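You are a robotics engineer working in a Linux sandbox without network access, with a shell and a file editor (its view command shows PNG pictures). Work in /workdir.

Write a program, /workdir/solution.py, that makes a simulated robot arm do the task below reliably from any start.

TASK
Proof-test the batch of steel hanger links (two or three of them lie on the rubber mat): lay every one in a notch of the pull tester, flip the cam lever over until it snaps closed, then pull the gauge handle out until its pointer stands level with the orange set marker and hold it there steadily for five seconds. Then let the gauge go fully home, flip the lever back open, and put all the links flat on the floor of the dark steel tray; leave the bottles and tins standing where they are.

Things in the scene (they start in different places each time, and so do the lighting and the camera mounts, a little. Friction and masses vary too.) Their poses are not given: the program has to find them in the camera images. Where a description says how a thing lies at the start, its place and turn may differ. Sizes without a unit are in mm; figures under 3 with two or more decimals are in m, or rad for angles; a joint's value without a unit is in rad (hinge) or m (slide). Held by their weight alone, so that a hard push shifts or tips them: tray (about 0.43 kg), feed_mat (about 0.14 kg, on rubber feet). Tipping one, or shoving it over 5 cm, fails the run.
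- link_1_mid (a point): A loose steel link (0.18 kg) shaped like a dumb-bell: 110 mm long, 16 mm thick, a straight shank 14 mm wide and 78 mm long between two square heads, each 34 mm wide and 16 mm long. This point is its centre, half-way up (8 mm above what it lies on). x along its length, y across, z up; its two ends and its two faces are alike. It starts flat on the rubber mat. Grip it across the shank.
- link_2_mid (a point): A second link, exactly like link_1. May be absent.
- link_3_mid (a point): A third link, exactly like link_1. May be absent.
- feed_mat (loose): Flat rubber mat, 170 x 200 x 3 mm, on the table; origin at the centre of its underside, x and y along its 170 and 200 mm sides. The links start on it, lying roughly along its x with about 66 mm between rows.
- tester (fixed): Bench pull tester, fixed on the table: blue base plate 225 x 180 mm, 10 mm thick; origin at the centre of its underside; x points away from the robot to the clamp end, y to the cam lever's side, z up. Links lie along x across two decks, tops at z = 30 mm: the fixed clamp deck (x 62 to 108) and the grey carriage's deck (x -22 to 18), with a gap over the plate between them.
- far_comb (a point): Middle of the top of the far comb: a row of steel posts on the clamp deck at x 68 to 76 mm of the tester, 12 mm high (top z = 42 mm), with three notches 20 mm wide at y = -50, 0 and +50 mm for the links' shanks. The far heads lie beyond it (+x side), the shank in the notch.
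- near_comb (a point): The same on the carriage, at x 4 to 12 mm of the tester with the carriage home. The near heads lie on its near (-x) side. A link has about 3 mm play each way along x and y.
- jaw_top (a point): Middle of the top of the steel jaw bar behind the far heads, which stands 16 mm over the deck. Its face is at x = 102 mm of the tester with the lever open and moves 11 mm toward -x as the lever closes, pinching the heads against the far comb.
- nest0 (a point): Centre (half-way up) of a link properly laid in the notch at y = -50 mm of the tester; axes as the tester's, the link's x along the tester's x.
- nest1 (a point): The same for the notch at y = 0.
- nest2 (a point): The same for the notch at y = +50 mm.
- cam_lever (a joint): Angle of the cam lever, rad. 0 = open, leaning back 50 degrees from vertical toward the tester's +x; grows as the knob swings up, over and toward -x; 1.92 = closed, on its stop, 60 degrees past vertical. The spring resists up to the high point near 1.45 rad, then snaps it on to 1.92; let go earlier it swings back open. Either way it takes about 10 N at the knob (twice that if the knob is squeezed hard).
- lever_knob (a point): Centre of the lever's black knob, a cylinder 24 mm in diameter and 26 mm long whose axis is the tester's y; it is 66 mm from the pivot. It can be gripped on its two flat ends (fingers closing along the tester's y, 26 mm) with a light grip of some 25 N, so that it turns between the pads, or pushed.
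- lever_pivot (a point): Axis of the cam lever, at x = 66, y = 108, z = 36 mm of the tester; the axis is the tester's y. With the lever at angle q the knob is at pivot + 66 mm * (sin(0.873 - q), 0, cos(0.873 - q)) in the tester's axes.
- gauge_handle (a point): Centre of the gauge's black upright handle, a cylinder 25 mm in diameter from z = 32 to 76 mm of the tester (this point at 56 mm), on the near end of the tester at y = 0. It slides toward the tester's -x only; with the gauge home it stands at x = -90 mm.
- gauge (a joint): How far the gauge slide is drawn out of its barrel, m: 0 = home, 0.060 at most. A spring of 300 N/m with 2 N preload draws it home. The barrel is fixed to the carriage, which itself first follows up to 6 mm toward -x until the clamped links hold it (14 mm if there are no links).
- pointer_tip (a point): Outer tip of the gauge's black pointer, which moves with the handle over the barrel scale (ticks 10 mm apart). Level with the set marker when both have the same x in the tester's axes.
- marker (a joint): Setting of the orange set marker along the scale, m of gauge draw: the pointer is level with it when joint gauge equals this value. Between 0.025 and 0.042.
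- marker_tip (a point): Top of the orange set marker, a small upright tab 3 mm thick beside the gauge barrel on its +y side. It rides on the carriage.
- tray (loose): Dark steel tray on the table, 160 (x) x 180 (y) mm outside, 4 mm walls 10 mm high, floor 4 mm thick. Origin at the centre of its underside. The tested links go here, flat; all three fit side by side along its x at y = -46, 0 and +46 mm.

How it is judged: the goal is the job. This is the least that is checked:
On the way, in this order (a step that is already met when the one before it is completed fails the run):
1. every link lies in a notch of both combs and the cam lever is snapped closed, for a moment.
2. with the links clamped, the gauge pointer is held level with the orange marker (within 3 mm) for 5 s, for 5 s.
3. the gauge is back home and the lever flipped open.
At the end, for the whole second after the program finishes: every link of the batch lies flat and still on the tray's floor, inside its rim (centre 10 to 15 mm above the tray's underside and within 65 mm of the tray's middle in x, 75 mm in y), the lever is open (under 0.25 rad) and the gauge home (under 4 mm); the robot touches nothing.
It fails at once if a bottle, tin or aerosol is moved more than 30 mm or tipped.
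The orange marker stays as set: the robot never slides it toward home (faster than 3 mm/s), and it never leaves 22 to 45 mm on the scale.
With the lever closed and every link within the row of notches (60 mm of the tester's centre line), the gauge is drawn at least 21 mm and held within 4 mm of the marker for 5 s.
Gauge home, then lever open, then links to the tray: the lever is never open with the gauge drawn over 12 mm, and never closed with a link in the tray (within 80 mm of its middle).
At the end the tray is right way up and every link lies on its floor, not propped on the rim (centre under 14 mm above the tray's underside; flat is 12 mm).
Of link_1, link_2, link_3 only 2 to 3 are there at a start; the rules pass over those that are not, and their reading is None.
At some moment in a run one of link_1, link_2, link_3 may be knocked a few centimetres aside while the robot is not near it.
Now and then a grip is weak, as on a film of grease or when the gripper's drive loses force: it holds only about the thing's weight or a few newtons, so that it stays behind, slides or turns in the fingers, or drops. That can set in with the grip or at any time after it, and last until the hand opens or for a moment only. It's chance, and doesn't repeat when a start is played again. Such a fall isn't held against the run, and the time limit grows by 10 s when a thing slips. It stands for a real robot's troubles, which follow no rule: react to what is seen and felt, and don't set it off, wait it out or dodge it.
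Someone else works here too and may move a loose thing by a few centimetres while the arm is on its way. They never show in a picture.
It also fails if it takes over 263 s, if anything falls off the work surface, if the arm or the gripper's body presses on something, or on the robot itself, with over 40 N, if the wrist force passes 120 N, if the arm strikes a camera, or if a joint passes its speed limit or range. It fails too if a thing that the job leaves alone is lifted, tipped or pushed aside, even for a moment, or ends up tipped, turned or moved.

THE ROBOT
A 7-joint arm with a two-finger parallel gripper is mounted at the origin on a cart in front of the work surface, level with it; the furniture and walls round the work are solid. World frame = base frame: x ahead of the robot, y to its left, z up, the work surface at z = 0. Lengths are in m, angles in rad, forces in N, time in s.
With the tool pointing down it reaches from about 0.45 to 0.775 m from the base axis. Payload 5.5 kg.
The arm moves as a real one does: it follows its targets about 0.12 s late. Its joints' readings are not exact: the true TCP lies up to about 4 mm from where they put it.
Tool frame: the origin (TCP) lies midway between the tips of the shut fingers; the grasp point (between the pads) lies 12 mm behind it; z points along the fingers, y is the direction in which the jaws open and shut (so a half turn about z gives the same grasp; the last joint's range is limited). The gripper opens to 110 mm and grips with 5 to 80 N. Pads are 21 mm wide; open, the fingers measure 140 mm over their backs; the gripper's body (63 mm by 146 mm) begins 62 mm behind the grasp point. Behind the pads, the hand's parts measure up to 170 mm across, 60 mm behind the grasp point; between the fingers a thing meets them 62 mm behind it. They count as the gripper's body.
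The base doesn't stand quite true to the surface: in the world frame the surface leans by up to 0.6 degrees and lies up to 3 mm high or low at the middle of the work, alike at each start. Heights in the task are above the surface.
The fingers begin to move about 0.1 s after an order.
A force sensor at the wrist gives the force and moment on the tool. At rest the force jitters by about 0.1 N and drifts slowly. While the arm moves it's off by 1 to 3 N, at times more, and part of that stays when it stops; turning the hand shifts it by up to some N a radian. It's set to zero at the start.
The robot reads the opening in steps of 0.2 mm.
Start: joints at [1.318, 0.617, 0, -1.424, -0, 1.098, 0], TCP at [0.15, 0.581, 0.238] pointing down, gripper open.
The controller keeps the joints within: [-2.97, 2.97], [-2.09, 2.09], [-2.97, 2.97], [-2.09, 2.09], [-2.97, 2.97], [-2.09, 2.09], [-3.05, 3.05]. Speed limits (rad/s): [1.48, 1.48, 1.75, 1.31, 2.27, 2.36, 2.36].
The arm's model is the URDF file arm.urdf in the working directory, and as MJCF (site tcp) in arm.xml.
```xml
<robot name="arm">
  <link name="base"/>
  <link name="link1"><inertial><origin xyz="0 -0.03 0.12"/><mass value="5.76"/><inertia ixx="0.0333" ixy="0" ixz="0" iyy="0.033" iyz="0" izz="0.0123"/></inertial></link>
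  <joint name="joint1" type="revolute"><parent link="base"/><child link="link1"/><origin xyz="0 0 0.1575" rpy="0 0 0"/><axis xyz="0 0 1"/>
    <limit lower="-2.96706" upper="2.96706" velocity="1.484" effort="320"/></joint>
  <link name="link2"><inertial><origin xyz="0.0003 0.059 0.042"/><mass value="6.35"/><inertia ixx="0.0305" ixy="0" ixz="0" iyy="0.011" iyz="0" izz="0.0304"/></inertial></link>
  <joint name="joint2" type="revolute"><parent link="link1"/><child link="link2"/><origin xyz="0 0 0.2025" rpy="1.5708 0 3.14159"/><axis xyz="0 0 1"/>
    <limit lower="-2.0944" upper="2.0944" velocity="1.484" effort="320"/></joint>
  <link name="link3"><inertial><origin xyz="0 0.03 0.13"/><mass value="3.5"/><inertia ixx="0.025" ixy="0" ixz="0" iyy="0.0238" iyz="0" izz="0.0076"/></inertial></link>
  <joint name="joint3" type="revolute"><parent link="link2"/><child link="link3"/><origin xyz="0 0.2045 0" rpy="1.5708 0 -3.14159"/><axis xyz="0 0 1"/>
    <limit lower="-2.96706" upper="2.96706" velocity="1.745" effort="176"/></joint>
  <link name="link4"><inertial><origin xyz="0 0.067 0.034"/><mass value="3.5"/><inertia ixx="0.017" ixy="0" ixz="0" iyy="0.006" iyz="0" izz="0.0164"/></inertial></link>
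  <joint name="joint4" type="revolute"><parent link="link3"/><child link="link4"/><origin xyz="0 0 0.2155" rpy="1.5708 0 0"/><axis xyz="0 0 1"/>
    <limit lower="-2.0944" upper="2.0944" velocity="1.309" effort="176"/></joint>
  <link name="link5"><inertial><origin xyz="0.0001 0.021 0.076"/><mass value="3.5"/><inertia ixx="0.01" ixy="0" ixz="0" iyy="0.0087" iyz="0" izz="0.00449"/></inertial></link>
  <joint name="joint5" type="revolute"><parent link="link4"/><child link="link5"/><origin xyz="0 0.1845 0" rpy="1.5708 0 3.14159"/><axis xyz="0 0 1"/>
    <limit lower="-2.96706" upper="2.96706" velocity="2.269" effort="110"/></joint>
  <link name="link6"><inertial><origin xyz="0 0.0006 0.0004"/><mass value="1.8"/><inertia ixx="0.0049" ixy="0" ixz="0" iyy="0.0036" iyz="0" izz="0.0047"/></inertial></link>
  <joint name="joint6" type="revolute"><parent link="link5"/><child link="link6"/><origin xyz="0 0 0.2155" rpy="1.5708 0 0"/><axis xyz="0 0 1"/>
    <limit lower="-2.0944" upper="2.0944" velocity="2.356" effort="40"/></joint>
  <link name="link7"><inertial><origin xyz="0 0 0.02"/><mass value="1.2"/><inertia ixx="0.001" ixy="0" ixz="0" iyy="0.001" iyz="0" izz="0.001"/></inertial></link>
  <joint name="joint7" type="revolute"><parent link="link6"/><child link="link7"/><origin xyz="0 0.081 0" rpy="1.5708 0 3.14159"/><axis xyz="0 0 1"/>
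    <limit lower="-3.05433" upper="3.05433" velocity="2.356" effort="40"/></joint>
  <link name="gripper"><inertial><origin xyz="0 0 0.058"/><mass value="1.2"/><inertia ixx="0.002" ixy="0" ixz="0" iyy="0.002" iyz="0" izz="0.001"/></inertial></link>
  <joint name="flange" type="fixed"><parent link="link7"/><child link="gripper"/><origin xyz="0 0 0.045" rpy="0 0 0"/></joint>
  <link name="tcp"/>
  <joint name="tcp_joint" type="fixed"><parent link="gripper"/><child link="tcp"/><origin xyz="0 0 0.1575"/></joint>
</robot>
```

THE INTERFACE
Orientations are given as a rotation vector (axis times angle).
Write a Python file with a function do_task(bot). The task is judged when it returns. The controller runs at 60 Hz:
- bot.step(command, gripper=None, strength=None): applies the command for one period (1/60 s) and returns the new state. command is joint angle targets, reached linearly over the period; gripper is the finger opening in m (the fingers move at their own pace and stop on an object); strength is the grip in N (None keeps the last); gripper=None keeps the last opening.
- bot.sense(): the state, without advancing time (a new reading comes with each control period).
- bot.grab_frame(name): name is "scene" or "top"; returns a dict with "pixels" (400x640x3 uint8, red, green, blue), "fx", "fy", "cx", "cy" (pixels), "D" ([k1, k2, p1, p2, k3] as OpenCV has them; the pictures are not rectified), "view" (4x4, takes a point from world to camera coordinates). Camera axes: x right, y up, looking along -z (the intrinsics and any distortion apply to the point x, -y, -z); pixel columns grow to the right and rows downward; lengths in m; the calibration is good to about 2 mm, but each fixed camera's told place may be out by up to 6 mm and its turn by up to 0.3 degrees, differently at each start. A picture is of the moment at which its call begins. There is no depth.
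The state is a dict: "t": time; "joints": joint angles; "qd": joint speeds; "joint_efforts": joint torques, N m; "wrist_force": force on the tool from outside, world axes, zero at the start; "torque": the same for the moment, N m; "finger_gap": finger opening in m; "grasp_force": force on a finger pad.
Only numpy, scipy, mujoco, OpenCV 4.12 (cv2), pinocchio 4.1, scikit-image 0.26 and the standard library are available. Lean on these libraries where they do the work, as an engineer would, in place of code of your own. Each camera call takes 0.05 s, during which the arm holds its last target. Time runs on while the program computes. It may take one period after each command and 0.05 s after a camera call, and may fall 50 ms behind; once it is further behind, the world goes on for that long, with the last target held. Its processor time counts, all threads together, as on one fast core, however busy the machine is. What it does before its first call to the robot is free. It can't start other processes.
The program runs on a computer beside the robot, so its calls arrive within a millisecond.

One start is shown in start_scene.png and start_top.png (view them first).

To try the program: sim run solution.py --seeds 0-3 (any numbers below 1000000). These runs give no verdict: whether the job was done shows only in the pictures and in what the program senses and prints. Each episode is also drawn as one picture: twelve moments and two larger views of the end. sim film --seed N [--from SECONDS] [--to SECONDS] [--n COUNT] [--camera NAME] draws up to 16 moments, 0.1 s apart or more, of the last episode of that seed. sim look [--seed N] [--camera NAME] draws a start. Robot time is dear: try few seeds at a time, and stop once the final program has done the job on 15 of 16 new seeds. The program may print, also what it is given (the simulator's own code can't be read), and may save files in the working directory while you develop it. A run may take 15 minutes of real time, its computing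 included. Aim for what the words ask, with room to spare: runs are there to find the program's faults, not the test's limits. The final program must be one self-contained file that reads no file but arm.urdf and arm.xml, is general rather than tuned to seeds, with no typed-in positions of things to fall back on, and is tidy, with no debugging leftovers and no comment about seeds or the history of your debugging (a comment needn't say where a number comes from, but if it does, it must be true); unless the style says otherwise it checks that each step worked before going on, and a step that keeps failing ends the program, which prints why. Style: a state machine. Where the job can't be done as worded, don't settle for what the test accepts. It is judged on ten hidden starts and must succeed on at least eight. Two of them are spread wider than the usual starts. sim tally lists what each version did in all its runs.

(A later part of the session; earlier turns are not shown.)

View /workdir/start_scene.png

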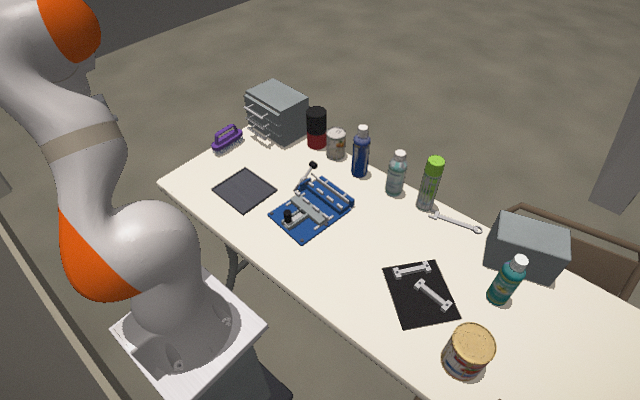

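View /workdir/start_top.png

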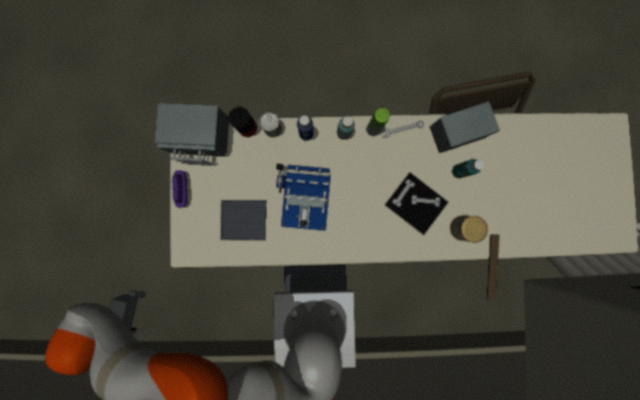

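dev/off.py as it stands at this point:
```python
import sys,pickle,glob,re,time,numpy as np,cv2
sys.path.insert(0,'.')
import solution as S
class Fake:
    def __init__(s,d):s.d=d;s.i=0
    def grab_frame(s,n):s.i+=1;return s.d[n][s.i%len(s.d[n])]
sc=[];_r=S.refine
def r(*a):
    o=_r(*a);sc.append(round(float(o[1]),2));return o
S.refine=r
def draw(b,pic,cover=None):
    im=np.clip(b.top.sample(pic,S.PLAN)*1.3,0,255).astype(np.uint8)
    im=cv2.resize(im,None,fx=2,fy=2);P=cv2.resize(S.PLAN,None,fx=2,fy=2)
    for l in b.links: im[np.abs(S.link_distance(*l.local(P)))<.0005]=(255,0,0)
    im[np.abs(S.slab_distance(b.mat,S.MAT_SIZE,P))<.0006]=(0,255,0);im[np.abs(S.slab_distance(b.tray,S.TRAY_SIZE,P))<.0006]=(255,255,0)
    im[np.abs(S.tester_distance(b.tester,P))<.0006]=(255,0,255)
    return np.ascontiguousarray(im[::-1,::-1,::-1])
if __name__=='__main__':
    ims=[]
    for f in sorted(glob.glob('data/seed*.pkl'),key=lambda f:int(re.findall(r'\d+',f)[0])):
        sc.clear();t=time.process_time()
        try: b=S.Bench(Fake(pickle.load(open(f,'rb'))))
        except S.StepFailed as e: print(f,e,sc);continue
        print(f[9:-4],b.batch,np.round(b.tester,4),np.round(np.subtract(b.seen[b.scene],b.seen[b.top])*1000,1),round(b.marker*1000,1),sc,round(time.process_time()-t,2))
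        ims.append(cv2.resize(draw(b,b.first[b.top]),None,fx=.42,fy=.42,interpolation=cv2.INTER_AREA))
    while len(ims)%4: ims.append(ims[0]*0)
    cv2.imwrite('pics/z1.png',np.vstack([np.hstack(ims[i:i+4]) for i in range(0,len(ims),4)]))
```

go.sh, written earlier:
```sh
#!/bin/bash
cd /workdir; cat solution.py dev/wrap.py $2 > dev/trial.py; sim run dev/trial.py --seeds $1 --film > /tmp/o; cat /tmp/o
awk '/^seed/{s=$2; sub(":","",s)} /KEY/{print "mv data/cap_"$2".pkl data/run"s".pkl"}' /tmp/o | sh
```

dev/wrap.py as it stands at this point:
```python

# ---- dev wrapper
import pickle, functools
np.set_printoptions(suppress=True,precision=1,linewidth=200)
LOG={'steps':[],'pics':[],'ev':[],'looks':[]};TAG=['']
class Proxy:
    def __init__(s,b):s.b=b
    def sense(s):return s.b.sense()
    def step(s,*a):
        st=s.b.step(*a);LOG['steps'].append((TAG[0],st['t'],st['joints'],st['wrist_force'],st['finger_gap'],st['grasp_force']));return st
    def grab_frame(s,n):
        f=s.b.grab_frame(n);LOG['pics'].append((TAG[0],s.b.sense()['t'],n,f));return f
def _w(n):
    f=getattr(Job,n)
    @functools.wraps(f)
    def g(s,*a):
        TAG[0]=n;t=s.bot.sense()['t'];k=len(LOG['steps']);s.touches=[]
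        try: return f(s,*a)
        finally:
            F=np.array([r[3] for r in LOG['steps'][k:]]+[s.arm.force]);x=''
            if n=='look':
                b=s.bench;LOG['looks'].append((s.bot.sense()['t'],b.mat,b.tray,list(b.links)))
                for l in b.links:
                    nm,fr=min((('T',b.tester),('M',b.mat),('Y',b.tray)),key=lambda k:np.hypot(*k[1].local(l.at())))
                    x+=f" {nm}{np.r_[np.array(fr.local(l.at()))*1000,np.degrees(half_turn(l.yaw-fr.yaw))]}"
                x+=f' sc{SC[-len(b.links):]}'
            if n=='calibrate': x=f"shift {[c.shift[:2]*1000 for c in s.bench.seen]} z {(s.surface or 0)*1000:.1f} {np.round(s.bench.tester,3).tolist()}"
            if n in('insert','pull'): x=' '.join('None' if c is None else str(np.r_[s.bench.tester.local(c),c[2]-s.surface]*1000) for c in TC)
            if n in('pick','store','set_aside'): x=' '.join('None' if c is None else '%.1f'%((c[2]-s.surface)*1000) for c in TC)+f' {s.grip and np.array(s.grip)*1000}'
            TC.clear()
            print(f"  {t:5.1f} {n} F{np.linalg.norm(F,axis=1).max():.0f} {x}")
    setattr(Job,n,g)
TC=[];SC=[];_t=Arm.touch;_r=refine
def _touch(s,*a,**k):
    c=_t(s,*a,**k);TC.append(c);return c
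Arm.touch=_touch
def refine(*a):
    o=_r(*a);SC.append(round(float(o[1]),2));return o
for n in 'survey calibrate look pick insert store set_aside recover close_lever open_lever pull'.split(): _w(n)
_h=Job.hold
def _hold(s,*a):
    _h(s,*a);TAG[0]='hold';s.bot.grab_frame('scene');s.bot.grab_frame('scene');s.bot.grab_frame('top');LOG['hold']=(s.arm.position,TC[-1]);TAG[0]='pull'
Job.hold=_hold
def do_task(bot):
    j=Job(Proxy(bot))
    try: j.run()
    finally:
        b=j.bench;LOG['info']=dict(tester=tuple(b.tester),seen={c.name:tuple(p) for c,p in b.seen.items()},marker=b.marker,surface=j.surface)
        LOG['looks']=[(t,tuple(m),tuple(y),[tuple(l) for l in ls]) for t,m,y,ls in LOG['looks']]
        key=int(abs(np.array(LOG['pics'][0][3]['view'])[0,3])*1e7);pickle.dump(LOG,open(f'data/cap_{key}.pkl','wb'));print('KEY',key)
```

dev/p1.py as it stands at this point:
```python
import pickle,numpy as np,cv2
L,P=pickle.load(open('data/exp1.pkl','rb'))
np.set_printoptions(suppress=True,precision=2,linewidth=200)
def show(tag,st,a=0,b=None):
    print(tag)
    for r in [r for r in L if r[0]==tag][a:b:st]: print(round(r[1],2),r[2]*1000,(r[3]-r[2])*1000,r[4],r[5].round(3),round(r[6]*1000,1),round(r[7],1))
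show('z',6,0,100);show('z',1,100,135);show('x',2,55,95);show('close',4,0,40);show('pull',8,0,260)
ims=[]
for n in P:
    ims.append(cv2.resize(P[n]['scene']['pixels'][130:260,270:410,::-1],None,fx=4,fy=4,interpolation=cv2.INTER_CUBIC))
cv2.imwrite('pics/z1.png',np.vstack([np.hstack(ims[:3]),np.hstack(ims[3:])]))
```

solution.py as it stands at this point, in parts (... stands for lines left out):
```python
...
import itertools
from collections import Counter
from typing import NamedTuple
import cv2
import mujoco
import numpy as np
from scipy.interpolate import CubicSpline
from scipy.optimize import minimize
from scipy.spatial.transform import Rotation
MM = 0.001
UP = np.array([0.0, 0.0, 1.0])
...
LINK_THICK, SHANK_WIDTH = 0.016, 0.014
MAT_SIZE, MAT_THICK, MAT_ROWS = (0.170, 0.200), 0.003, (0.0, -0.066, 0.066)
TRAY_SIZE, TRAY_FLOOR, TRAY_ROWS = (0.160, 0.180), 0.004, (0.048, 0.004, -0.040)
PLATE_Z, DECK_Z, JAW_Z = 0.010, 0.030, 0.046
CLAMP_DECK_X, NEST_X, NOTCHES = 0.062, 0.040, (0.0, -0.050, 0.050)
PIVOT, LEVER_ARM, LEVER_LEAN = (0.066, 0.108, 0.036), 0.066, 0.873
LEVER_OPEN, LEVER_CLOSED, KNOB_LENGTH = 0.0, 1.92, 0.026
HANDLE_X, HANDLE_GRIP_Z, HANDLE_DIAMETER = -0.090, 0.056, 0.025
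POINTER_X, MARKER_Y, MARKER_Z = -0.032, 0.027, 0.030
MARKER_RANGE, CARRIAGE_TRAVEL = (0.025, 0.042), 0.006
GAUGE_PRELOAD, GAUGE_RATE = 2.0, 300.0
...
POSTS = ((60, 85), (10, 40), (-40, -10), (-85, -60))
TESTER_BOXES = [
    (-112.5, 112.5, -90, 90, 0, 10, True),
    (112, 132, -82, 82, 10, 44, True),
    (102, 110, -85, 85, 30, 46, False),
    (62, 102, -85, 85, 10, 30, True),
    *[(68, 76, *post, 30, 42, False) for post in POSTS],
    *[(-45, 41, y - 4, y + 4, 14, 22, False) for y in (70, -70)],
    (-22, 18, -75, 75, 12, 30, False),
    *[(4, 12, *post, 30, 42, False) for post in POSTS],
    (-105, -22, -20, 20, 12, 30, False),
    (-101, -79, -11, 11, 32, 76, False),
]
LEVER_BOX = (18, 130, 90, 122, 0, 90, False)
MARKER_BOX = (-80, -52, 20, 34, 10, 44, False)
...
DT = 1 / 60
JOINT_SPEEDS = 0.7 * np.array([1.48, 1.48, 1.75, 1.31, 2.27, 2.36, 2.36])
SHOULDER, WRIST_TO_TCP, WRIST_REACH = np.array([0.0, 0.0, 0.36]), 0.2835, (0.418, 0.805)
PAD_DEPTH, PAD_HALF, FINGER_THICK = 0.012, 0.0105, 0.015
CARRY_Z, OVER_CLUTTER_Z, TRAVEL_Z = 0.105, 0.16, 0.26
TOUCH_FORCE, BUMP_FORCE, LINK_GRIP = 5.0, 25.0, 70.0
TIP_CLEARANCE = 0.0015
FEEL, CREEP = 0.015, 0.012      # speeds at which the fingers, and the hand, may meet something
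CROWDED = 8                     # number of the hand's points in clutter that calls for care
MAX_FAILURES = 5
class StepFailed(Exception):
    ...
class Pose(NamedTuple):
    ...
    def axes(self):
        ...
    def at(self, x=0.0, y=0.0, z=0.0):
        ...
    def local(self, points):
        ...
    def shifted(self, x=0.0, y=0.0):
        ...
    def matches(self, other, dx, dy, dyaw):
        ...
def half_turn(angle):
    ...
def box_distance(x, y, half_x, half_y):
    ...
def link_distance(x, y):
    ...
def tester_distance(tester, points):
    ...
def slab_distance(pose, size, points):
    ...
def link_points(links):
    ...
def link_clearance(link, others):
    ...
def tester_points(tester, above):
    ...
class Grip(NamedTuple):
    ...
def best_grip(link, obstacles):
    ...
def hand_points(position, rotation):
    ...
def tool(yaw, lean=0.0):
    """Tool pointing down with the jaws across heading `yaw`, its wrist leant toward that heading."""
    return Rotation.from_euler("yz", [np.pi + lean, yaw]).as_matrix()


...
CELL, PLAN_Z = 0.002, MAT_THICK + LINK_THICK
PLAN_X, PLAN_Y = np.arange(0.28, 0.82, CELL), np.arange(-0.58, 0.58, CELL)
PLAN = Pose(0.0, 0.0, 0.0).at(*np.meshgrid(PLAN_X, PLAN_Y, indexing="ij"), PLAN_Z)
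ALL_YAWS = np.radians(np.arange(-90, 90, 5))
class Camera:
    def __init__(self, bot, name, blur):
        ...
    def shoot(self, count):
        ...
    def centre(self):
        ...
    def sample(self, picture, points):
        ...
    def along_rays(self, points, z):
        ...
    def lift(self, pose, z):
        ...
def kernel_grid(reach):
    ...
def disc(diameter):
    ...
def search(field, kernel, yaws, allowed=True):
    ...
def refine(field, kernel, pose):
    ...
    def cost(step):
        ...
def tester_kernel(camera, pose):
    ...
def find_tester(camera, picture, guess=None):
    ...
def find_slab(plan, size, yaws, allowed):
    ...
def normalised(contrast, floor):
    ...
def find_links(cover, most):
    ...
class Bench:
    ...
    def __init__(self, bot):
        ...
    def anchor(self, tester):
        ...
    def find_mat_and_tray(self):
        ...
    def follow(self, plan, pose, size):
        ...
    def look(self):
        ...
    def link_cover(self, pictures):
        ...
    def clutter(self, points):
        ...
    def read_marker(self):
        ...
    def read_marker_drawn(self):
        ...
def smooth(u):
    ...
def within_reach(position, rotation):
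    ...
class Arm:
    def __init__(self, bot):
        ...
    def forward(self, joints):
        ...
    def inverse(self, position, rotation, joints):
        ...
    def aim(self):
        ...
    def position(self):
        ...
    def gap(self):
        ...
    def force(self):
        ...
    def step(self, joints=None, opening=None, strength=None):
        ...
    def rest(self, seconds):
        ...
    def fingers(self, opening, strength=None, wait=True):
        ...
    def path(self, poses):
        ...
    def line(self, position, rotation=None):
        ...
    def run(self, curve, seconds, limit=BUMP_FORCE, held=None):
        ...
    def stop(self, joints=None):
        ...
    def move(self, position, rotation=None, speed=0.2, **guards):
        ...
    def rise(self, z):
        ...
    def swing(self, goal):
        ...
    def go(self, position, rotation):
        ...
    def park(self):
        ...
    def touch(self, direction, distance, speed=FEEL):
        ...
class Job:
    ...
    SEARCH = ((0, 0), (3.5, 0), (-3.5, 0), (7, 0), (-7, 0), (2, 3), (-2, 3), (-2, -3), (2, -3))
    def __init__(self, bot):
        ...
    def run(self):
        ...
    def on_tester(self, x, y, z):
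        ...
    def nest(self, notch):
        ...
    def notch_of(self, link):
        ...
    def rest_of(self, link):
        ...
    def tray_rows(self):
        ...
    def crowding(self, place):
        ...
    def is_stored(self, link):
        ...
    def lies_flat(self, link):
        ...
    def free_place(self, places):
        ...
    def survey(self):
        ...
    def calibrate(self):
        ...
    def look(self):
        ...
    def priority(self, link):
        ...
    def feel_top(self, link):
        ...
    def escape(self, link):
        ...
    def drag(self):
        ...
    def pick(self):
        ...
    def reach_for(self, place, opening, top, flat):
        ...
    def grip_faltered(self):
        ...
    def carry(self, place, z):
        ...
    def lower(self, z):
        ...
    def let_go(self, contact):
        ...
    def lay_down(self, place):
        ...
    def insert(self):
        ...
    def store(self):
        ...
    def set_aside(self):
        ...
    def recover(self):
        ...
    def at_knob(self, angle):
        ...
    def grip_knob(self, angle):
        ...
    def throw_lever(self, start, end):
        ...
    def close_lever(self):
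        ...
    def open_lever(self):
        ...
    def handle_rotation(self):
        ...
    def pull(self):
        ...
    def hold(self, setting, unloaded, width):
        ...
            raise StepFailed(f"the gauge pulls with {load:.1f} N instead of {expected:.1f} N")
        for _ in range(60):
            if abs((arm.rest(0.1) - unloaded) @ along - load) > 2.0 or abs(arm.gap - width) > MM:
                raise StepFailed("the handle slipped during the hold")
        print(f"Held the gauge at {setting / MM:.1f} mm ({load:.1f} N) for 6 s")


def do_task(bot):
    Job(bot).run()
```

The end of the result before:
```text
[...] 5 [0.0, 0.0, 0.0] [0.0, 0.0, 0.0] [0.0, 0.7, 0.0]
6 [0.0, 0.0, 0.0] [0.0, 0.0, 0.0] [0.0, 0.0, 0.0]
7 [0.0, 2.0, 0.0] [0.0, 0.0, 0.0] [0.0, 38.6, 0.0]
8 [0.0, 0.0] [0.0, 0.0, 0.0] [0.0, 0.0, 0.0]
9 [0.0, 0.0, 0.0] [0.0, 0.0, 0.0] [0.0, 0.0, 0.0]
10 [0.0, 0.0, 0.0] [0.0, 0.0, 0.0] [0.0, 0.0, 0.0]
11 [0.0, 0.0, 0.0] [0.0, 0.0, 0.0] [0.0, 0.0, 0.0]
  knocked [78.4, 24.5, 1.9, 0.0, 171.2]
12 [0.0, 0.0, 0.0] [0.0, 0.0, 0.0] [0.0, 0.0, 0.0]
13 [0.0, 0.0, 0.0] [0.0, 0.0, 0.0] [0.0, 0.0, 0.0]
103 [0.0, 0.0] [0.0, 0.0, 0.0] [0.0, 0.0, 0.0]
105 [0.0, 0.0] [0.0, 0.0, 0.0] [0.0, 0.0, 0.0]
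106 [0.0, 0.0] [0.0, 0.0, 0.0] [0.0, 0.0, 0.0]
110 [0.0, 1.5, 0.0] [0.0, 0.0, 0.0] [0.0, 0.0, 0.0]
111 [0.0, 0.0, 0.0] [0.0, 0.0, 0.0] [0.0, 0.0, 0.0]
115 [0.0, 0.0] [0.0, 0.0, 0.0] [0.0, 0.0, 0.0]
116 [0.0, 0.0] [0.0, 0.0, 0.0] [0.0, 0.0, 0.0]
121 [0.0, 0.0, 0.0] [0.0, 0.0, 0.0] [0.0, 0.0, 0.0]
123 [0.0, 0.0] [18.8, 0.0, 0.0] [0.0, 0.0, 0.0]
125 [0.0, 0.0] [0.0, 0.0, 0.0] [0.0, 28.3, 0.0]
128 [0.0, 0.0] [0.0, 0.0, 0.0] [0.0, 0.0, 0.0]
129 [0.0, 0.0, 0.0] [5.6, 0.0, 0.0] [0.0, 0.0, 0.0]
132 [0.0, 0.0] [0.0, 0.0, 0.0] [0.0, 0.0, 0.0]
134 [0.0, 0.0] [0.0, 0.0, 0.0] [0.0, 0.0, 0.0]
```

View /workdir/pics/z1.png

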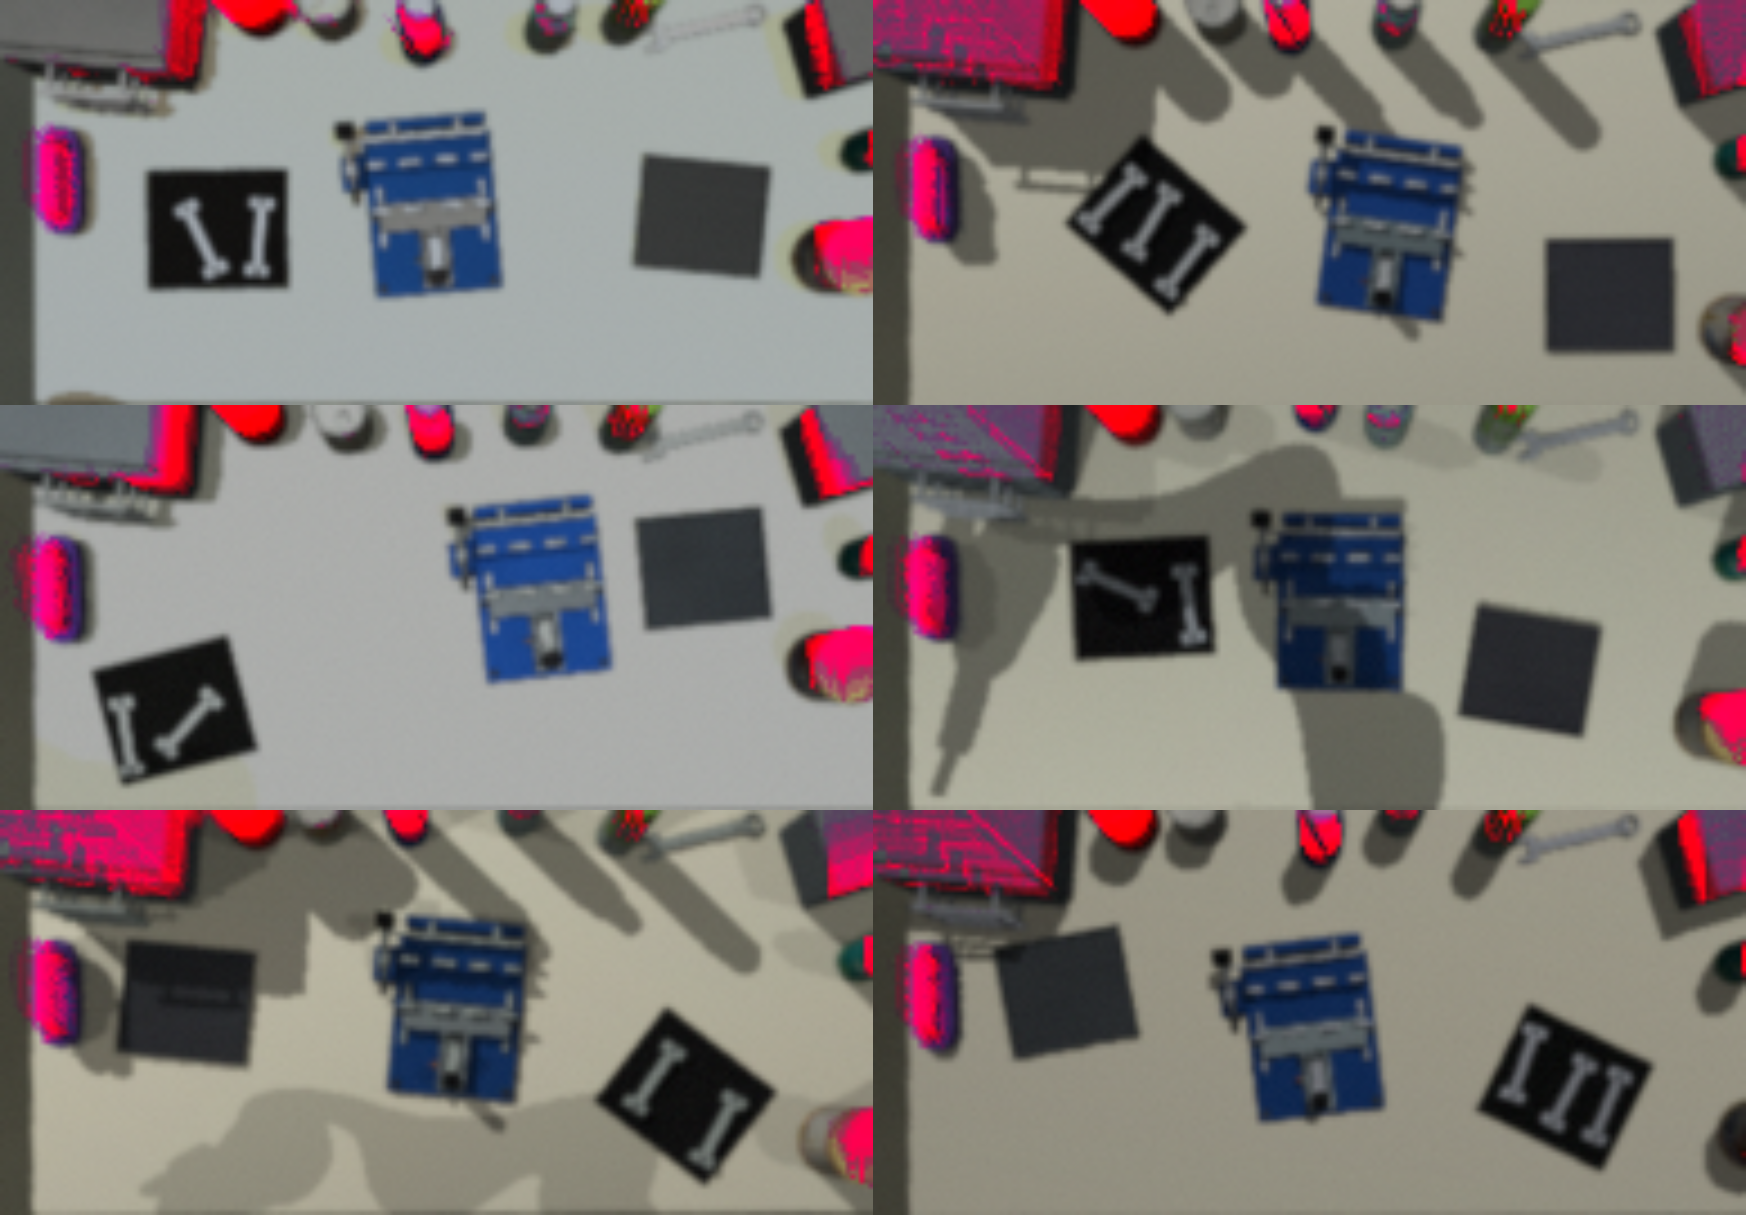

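```bash
cd /workdir; python - <<'E'
s=open('solution.py').read()
s=s.replace('''    return Rotation.from_euler("yz", [np.pi + lean, yaw]).as_matrix()''','''    if np.cos(yaw) < 0:     # the same grasp half a turn on, which spares the last joint's range
        yaw, lean = yaw + np.pi, -lean
    return Rotation.from_euler("yz", [np.pi + lean, yaw]).as_matrix()''')
open('solution.py','w').write(s)
s=open('dev/wrap.py').read()
s=s.replace("recover close_lever","recover drag close_lever").replace("'store','set_aside')","'store','set_aside','drag')").replace("np.array(s.grip)*1000}'","np.array(s.grip)*1000} weak{s.arm.weakest_grip:.0f}'.replace('weak0','')")
s=s.replace("def do_task(bot):",'''_m=Bench.read_marker_drawn
def _md(s):
    TAG[0]='drawn';r=_m(s);TAG[0]='pull';print('   marker top',round(s.marker*1000,1),'scene',r and round(r*1000,1));return r
Bench.read_marker_drawn=_md
def do_task(bot):''')
s=s.replace("{s.grip and np.array(s.grip)*1000} weak{s.arm.weakest_grip:.0f}'.replace('weak0','')","{s.grip and np.array(s.grip)*1000}'")
s=s.replace("            TC.clear()\n","            TC.clear()\n            if n in('pick','insert','store','set_aside'):\n                g=[r[5] for r in LOG['steps'][k:] if .012<r[4]<.0145 and r[5]>0][3:-3]\n                if g and min(g)<45: x+=f' WEAK{min(g):.0f}x{sum(v<45 for v in g)}'\n")
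open('dev/wrap.py','w').write(s)
E
dev/go.sh 11,7,123
```

```text
seed 11: ran (188.02 s, 11.82 s of it while the program computed)
  peaks (forces smoothed over 0.04 s; joint_speed as a share of its limit): {'wrist_N': 27.91, 'joint_speed': 0.7}; upsets: ['link_3 knocked at 35.0 s']
  printed:
    3 links, marker at 39.2 mm
        0.0 survey F0 
        2.1 calibrate F45 shift [array([4.8, 2.9]), array([3. , 3.3])] z 0.4 [0.513, -0.11, -0.138]
       16.9 look F5  M[-11.9  67.7  -2.8] M[ 0.7  4.9 10.1] M[ -9.1 -69.4   3.3] sc[0.93, 0.91, 0.91]
       20.5 pick F33 4.9 [14.4  0.  50. ] WEAK20x77
       26.2 insert F5 None WEAK20x380
    33.6 s, insert: the link was not felt to touch down
       33.6 recover F3 
       34.3 look F5  M[0.4 5.1 9.9] M[ -9.3 -69.1   3.3] T[43.   2.2 -0.5] sc[0.92, 0.92, 0.89]
       37.9 pick F39 45.8 None
       45.2 look F6  M[0.6 5.2 9.9] M[ -9.3 -69.2   3.3] T[43.1  2.2 -0.5] sc[0.91, 0.91, 0.89]
       48.8 pick F39 4.8 [18.  0. 50.]
       54.6 insert F36 [ 39.9 -50.   31.1]
       60.6 look F7  M[ -9.4 -69.1   3.2] T[ 41.5 -49.3  -0.4] T[43.   2.2 -0.5] sc[0.92, 0.89, 0.88]
       64.2 pick F42 4.8 [18.  0. 50.]
       70.1 insert F36 [39.9 50.  31.6]
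       75.4 look F7  T[43.   2.1 -0.5] T[41.5 50.9 -0.7] T[ 41.4 -49.2  -0.4] sc[0.89, 0.88, 0.89]
       79.2 close_lever F24 
       87.5 look F5  T[40.6 50.8 -0.5] T[40.4  2.3 -0.3] T[ 40.6 -49.2  -0.9] sc[0.84, 0.84, 0.83]
       marker top 39.2 scene 41.5
    Held the gauge at 40.5 mm (13.7 N) for 6 s
       90.8 pull F14 [-88.7  -9.4  48.5]
      109.3 open_lever F24 
      116.6 look F7  T[37.8  2.4 -0.3] T[ 37.5 -49.1  -0.5] T[37.6 50.9 -0.5] sc[0.85, 0.85, 0.84]
      119.9 pick F6 None [11.6  0.  40. ]
      126.3 store F41 4.5 None
      131.9 look F5  Y[-2.1 48.5 -0.1] T[37.7  2.3 -0.4] T[37.4 50.8 -0.5] sc[0.9, 0.85, 0.84]
      136.3 pick F7 None [10.  0. 40.] WEAK8x32
    142.2 s, pick: the grip was lost
      142.2 recover F3 
      143.9 look F7  Y[-1.9 48.5  0. ] T[37.9  0.8 -0.5] T[37.6 50.8 -0.5] sc[0.91, 0.86, 0.84]
      147.6 pick F37 45.8 None [ 9.4  0.  40. ]
      159.2 store F37 3.8 None
      165.3 look F6  Y[-1.8 48.7 -0.1] Y[-1.7  4.7  0.2] T[37.5 50.9 -0.7] sc[0.89, 0.89, 0.85]
      169.4 pick F6 None [ 9.  0. 32.]
      175.5 store F31 3.5 None
      182.1 look F7  Y[ -1.8 -39.8  -0.2] Y[-1.8 48.7 -0.1] Y[-1.6  4.6  0.3] sc[0.89, 0.89, 0.89]
    All 3 links are tested and lie in the tray.
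    KEY 232887
seed 7: stopped at 263.01 s: out of time (263.01 s, 19.77 s of it while the program computed)
  peaks (forces smoothed over 0.04 s; joint_speed as a share of its limit): {'wrist_N': 28.11, 'joint_speed': 0.7}; upsets: ['link_2 knocked at 29.2 s']
  printed:
    Traceback (most recent call last):
      File "/workdir/dev/trial.py", line 1085, in do_task
        try: j.run()
             ~~~~~^^
      File "/workdir/dev/trial.py", line 631, in run
        state = state()
      File "/workdir/dev/trial.py", line 1050, in g
        try: return f(s,*a)
                    ~^^^^^^
      File "/workdir/dev/trial.py", line 807, in pick
        top = self.feel_top(link)
      File "/workdir/dev/trial.py", line 767, in feel_top
        contact = arm.touch(-UP, CARRY_Z + 0.008)
      File "/workdir/dev/trial.py", line 1070, in _touch
        c=_t(s,*a,**k);TC.append(c);return c
      File "/workdir/dev/trial.py", line 601, in touch
        self.step(joints)
        ~~~~~~~~~^^^^^^^^
      File "/workdir/dev/trial.py", line 511, in step
        self.state = self.bot.step(self.target, opening, strength)
                     ~~~~~~~~~~~~~^^^^^^^^^^^^^^^^^^^^^^^^^^^^^^^^
      File "/workdir/dev/trial.py", line 1042, in step
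        st=s.b.step(*a);LOG['steps'].append((TAG[0],st['t'],st['joints'],st['wrist_force'],st['finger_gap'],st['grasp_force']));return st
    Over: ended
    
    During handling of the above exception, another exception occurred:
    
    Traceback (most recent call last):
      File "/workdir/dev/trial.py", line 1089, in do_task
        key=int(abs(np.array(LOG['pics'][0][3]['view'])[0,3])*1e7);pickle.dump(LOG,open(f'data/cap_{key}.pkl','wb'));print('KEY',key)
                                                                   ~~~~~~~~~~~^^^^^^^^^^^^^^^^^^^^^^^^^^^^^^^^^^^^^^
    OSError: [Errno 27] File too large
    3 links, marker at 41.1 mm
        0.0 survey F0 
        1.7 calibrate F42 shift [array([-5.3, -0.1]), array([-2.8, -1.3])] z 1.4 [0.538, 0.136, -0.081]
       15.1 look F8  M[-13.6  66.6  -8.9] M[-16.8 -58.   -7.8] M[11.8  1.  -5.4] sc[0.91, 0.89, 0.89]
       18.1 pick F33 1.4 [11.4  0.  40. ]
       25.6 insert F35 [39.9 -0.  31.4]
       32.1 look F7  M[-17.2 -58.3  -7.4] T[40.8 -0.1 -0.7] M[-51.8 -14.7  -6.1] sc[0.88, 0.77, 0.78]
       35.2 pick F27 0.6 [  5. -22.  24.]
       43.0 set_aside F35 2.8 None
       48.1 look F7  M[-0.4 64.7  0.2] T[40.6  0.  -0.6] M[-51.9 -14.7  -6.3] sc[0.89, 0.76, 0.76]
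       52.4 pick F31 1.4 [18.  0. 50.]
       60.0 insert F38 [ 39.9 -50.   31.1]
       66.2 look F8  T[40.8 -0.1 -0.6] M[-52.  -14.7  -6.1] T[ 42.  -50.4  -0.6] sc[0.77, 0.77, 0.75]
       69.3 pick F32 0.9 [18.  0. 50.]
       77.1 insert F32 [40.  50.  31.6]
       84.3 look F8  T[41.4 50.7  0.3] T[40.5 -0.  -0.6] T[ 41.8 -50.4  -0.7] sc[0.79, 0.76, 0.75]
       87.2 close_lever F22 
       94.9 look F8  T[41.8 -0.3 -0.3] T[ 27.4 144.5  56.2] T[41.8 51.8 -2.1] sc[0.74, 0.72, 0.72]
       97.7 open_lever F15 
      105.3 look F9  T[38.4 -0.2 -0.6] T[39.7 51.7 -1.8] T[ 40.  -50.7   0.1] sc[0.73, 0.71, 0.69]
      108.2 pick F37 45.6 None
      114.9 look F9  T[38.2 -0.3 -0.2] T[39.6 51.4 -0.9] T[ 40.2 -50.7   0.1] sc[0.73, 0.71, 0.69]
      118.1 close_lever F22 
      125.8 look F9  T[41.8 51.5 -1.3] T[41.8 -0.4  0.2] T[ 27.3 144.2  56.5] sc[0.73, 0.73, 0.72]
      128.6 open_lever F16 
      136.3 look F10  T[38.1 -0.4 -0.2] T[39.  51.6 -1.5] T[ 39.9 -50.7   0.4] sc[0.73, 0.72, 0.71]
      139.2 pick F37 45.6 None
      145.9 look F9  T[38.2 -0.3 -0.1] T[38.1 51.4 -1. ] T[ 40.2 -50.6   0.1] sc[0.72, 0.72, 0.69]
      148.9 close_lever F21 
      156.6 look F9  T[41.8 -0.6  0.5] T[ 27.1 144.3  56.6] T[41.6 51.5 -0.8] sc[0.73, 0.73, 0.73]
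      159.0 open_lever F15 
      166.7 look F9  T[38.2 -0.4  0.2] T[38.  51.5 -1.1] T[ 39.8 -50.6   0.3] sc[0.73, 0.72, 0.69]
      169.4 pick F36 45.6 None
      176.2 look F6  T[38.1 -0.3  0. ] T[38.  51.3 -0.7] T[ 39.8 -50.5   0.2] sc[0.72, 0.72, 0.7]
      179.1 close_lever F22 
      186.8 look F8  T[41.5 51.4 -0.7] T[ 27.2 144.2  56.3] T[41.8 -0.5  0.5] sc[0.73, 0.73, 0.72]
      189.3 open_lever F15 
      197.0 look F10  T[38.1 -0.3  0.2] T[38.  51.5 -1. ] T[ 38.4 -50.5   0.2] sc[0.73, 0.72, 0.7]
      199.5 pick F36 45.6 None
      206.2 look F7  T[38.1 -0.3  0.1] T[37.7 51.3 -0.7] T[ 38.5 -50.4   0.1] sc[0.73, 0.73, 0.7]
      209.1 close_lever F22 
      216.8 look F10  T[ 27.  144.1  56.4] T[41.6 -0.5  0.3] T[41.3 51.3 -0.7] sc[0.73, 0.73, 0.72]
      219.3 open_lever F15 
      227.0 look F9  T[38.  -0.4  0.1] T[37.6 51.4 -1.1] T[ 38.3 -50.4   0.1] sc[0.73, 0.72, 0.7]
      229.5 pick F36 45.6 None
      236.3 look F9  T[38.  -0.3 -0. ] T[37.3 51.3 -0.7] T[ 38.4 -50.2  -0.3] sc[0.74, 0.73, 0.7]
      239.1 close_lever F22 
      246.8 look F8  T[40.3 -0.5  0.3] T[ 27.4 144.4  55.9] T[41.3 51.4 -0.4] sc[0.73, 0.72, 0.73]
      249.2 open_lever F15 
      256.9 look F9  T[37.9 -0.3 -0.1] T[37.5 51.5 -0.9] T[ 38.3 -50.1  -0.1] sc[0.74, 0.74, 0.72]
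      259.8 pick F7  None
seed 123: ran (138.7 s, 7.98 s of it while the program computed)
  peaks (forces smoothed over 0.04 s; joint_speed as a share of its limit): {'wrist_N': 28.7, 'joint_speed': 0.69}; upsets: ['tray was moved 18 mm at 3.2 s', 'link_2 knocked at 51.9 s']
  printed:
    2 links, marker at 38.4 mm
        0.0 survey F0 
        2.3 calibrate F42 shift [array([-7.6, -4.3]), array([-5.4,  0.2])] z 0.6 [0.54, -0.031, -0.092]
       15.9 look F7  M[-11.8 -61.3   8.3] M[-7.9 54.1  3.2] sc[0.91, 0.9]
       19.2 pick F36 1.9 [18.  0. 50.]
       26.9 insert F35 [39.9  0.  31.4]
       33.1 look F8  M[-8.1 53.9  3.5] T[41.3  0.9 -0.6] sc[0.9, 0.82]
       36.3 pick F30 2.3 [18.  0. 50.]
       43.7 insert F36 [ 40.  -50.   31.2]
       49.1 look F8  T[ 41.  -49.2  -1. ] T[41.1  1.  -0.6] sc[0.84, 0.82]
       52.4 close_lever F23 
       60.5 look F7  T[ 40.3 -48.5  -0.6] T[40.1  1.  -0.8] sc[0.82, 0.78]
       marker top 38.4 scene 40.8
    Held the gauge at 39.8 mm (13.6 N) for 6 s
       63.4 pull F14 [-88.6  -9.4  48.5]
       81.5 open_lever F23 
       88.8 look F9  T[ 38.8 -48.4  -1.2] T[38.2  0.9 -0.3] sc[0.81, 0.78]
       91.9 pick F6 None [10.2  0.  40. ]
       98.1 store F27 7.0 None
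      104.2 look F9  Y[ -3.3 -44.8  -0.5] T[38.   0.9 -0.6] sc[0.86, 0.79]
      106.7 pick F7 None [15.5  0.  50. ] WEAK10x33
    112.4 s, pick: the grip was lost
      112.4 recover F4 
      114.1 look F7  Y[ -3.5 -44.8  -0.4] T[38.   1.  -0.9] sc[0.85, 0.8]
      117.3 pick F36 45.8 None [14.8  0.  50. ]
      128.7 store F26 6.8 None
      134.9 look F10  Y[-3.4 -0.3  0.4] Y[ -3.4 -44.9  -0.5] sc[0.83, 0.84]
    All 2 links are tested and lie in the tray.
    KEY 320821
seed 7 drawn, picture: /workdir/pics/film_39_7.png
seed 11 drawn, picture: /workdir/pics/film_39_11.png
seed 123 drawn, picture: /workdir/pics/film_39_123.png
3 run
mv: cannot stat 'data/cap_.pkl': No such file or directory
```

```bash
cd /workdir; rm -f data/cap_*; mkdir -p data/looks; rm -f pics/look_*; time (for s in $(seq 1000 1199); do p=$(sim look --seed $s --camera top | sed 's/picture: //'); mv $p data/looks/$s.png; done); cat > dev/p5.py <<'E'
import sys;sys.path.insert(0,'dev')
from off import *
np.set_printoptions(suppress=True,precision=1,linewidth=200)
S.MARKER_RANGE=(.021,.046)
f0=pickle.load(open('data/seed1.pkl','rb'))['top'][0];out=[];crops=[]
for f in sorted(glob.glob('data/looks/*.png')):
    b=S.Bench.__new__(S.Bench);c=b.top=S.Camera(None,'top',.0035);c.frame=f0;pic=cv2.imread(f)[...,::-1].astype(np.float32)
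    try:
        t=S.find_tester(c,pic);b.tester=t;b.seen={c:t};b.first={c:pic};m=b.read_marker()
    except S.StepFailed as e: print(f,e);continue
    x,y=np.meshgrid(np.arange(.03,-.125,-.0002),np.arange(.05,-.04,-.0002),indexing='ij')
    crops.append(c.sample(pic,t.at(x,y,.03)));out.append((m*1000,*t))
o=np.array(out);np.save('data/mk.npy',o);print(np.sort(o[:,0]),o[:,0].mean(),o[:,0].std());print((o.min(0)*1000)[1:],(o.max(0)*1000)[1:])
A=np.mean(crops,0);np.save('data/avg.npy',A)
cv2.imwrite('pics/z1.png',np.clip(np.hstack([A,A+2.5*(A-cv2.GaussianBlur(A,(0,0),15))])[...,::-1]*1.3,0,255).astype(np.uint8))
E
python dev/p5.py
```

View /workdir/pics/z1.png

```text
[24.5 24.8 24.9 24.9 25.2 25.8 25.8 25.8 26.  26.  26.1 26.2 26.2 26.2 26.2 26.2 26.3 26.5 26.6 26.7 26.8 27.  27.  27.  27.1 27.2 27.2 27.3 27.3 27.6 27.8 28.1 28.1 28.2 28.3 28.3 28.3 28.4 28.4
 28.7 28.9 28.9 29.  29.2 29.3 29.3 29.4 29.5 29.5 29.6 29.7 29.7 29.8 29.8 29.8 29.8 29.9 30.1 30.1 30.1 30.2 30.2 30.2 30.3 30.4 30.4 30.4 30.6 30.6 30.7 30.8 30.8 30.9 30.9 31.2 31.3 31.3 31.4
 31.4 31.6 31.6 31.6 31.6 31.7 31.8 32.  32.  32.2 32.2 32.3 32.3 32.4 32.5 32.6 32.6 33.1 33.6 33.7 33.7 33.9 34.2 34.2 34.2 34.2 34.2 34.4 34.5 34.5 34.7 34.8 34.8 34.8 35.  35.  35.2 35.4 35.5
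 35.6 35.8 35.8 35.8 35.9 35.9 36.  36.1 36.1 36.2 36.4 36.4 36.5 36.5 36.6 36.6 36.7 36.7 36.9 37.  37.  37.2 37.2 37.2 37.2 37.3 37.3 37.5 37.8 37.8 37.9 38.  38.2 38.3 38.4 38.4 38.4 38.6 38.7
 38.7 38.7 38.7 38.8 38.8 38.8 38.9 38.9 39.1 39.2 39.3 39.3 39.3 39.4 39.5 39.7 39.8 39.8 39.9 39.9 40.  40.2 40.2 40.3 40.4 40.5 40.6 40.6 40.8 40.8 40.9 41.4 41.4 41.5 41.6 41.7 41.9 42.  42.3
 42.3 42.6 42.7 42.9 43.4] 33.692117321458156 5.033247946680024
[ 446.9 -162.3 -181.6] [592.7 131.9 149.6]

real	7m18.591s
user	0m6.003s
sys	0m1.375s
```

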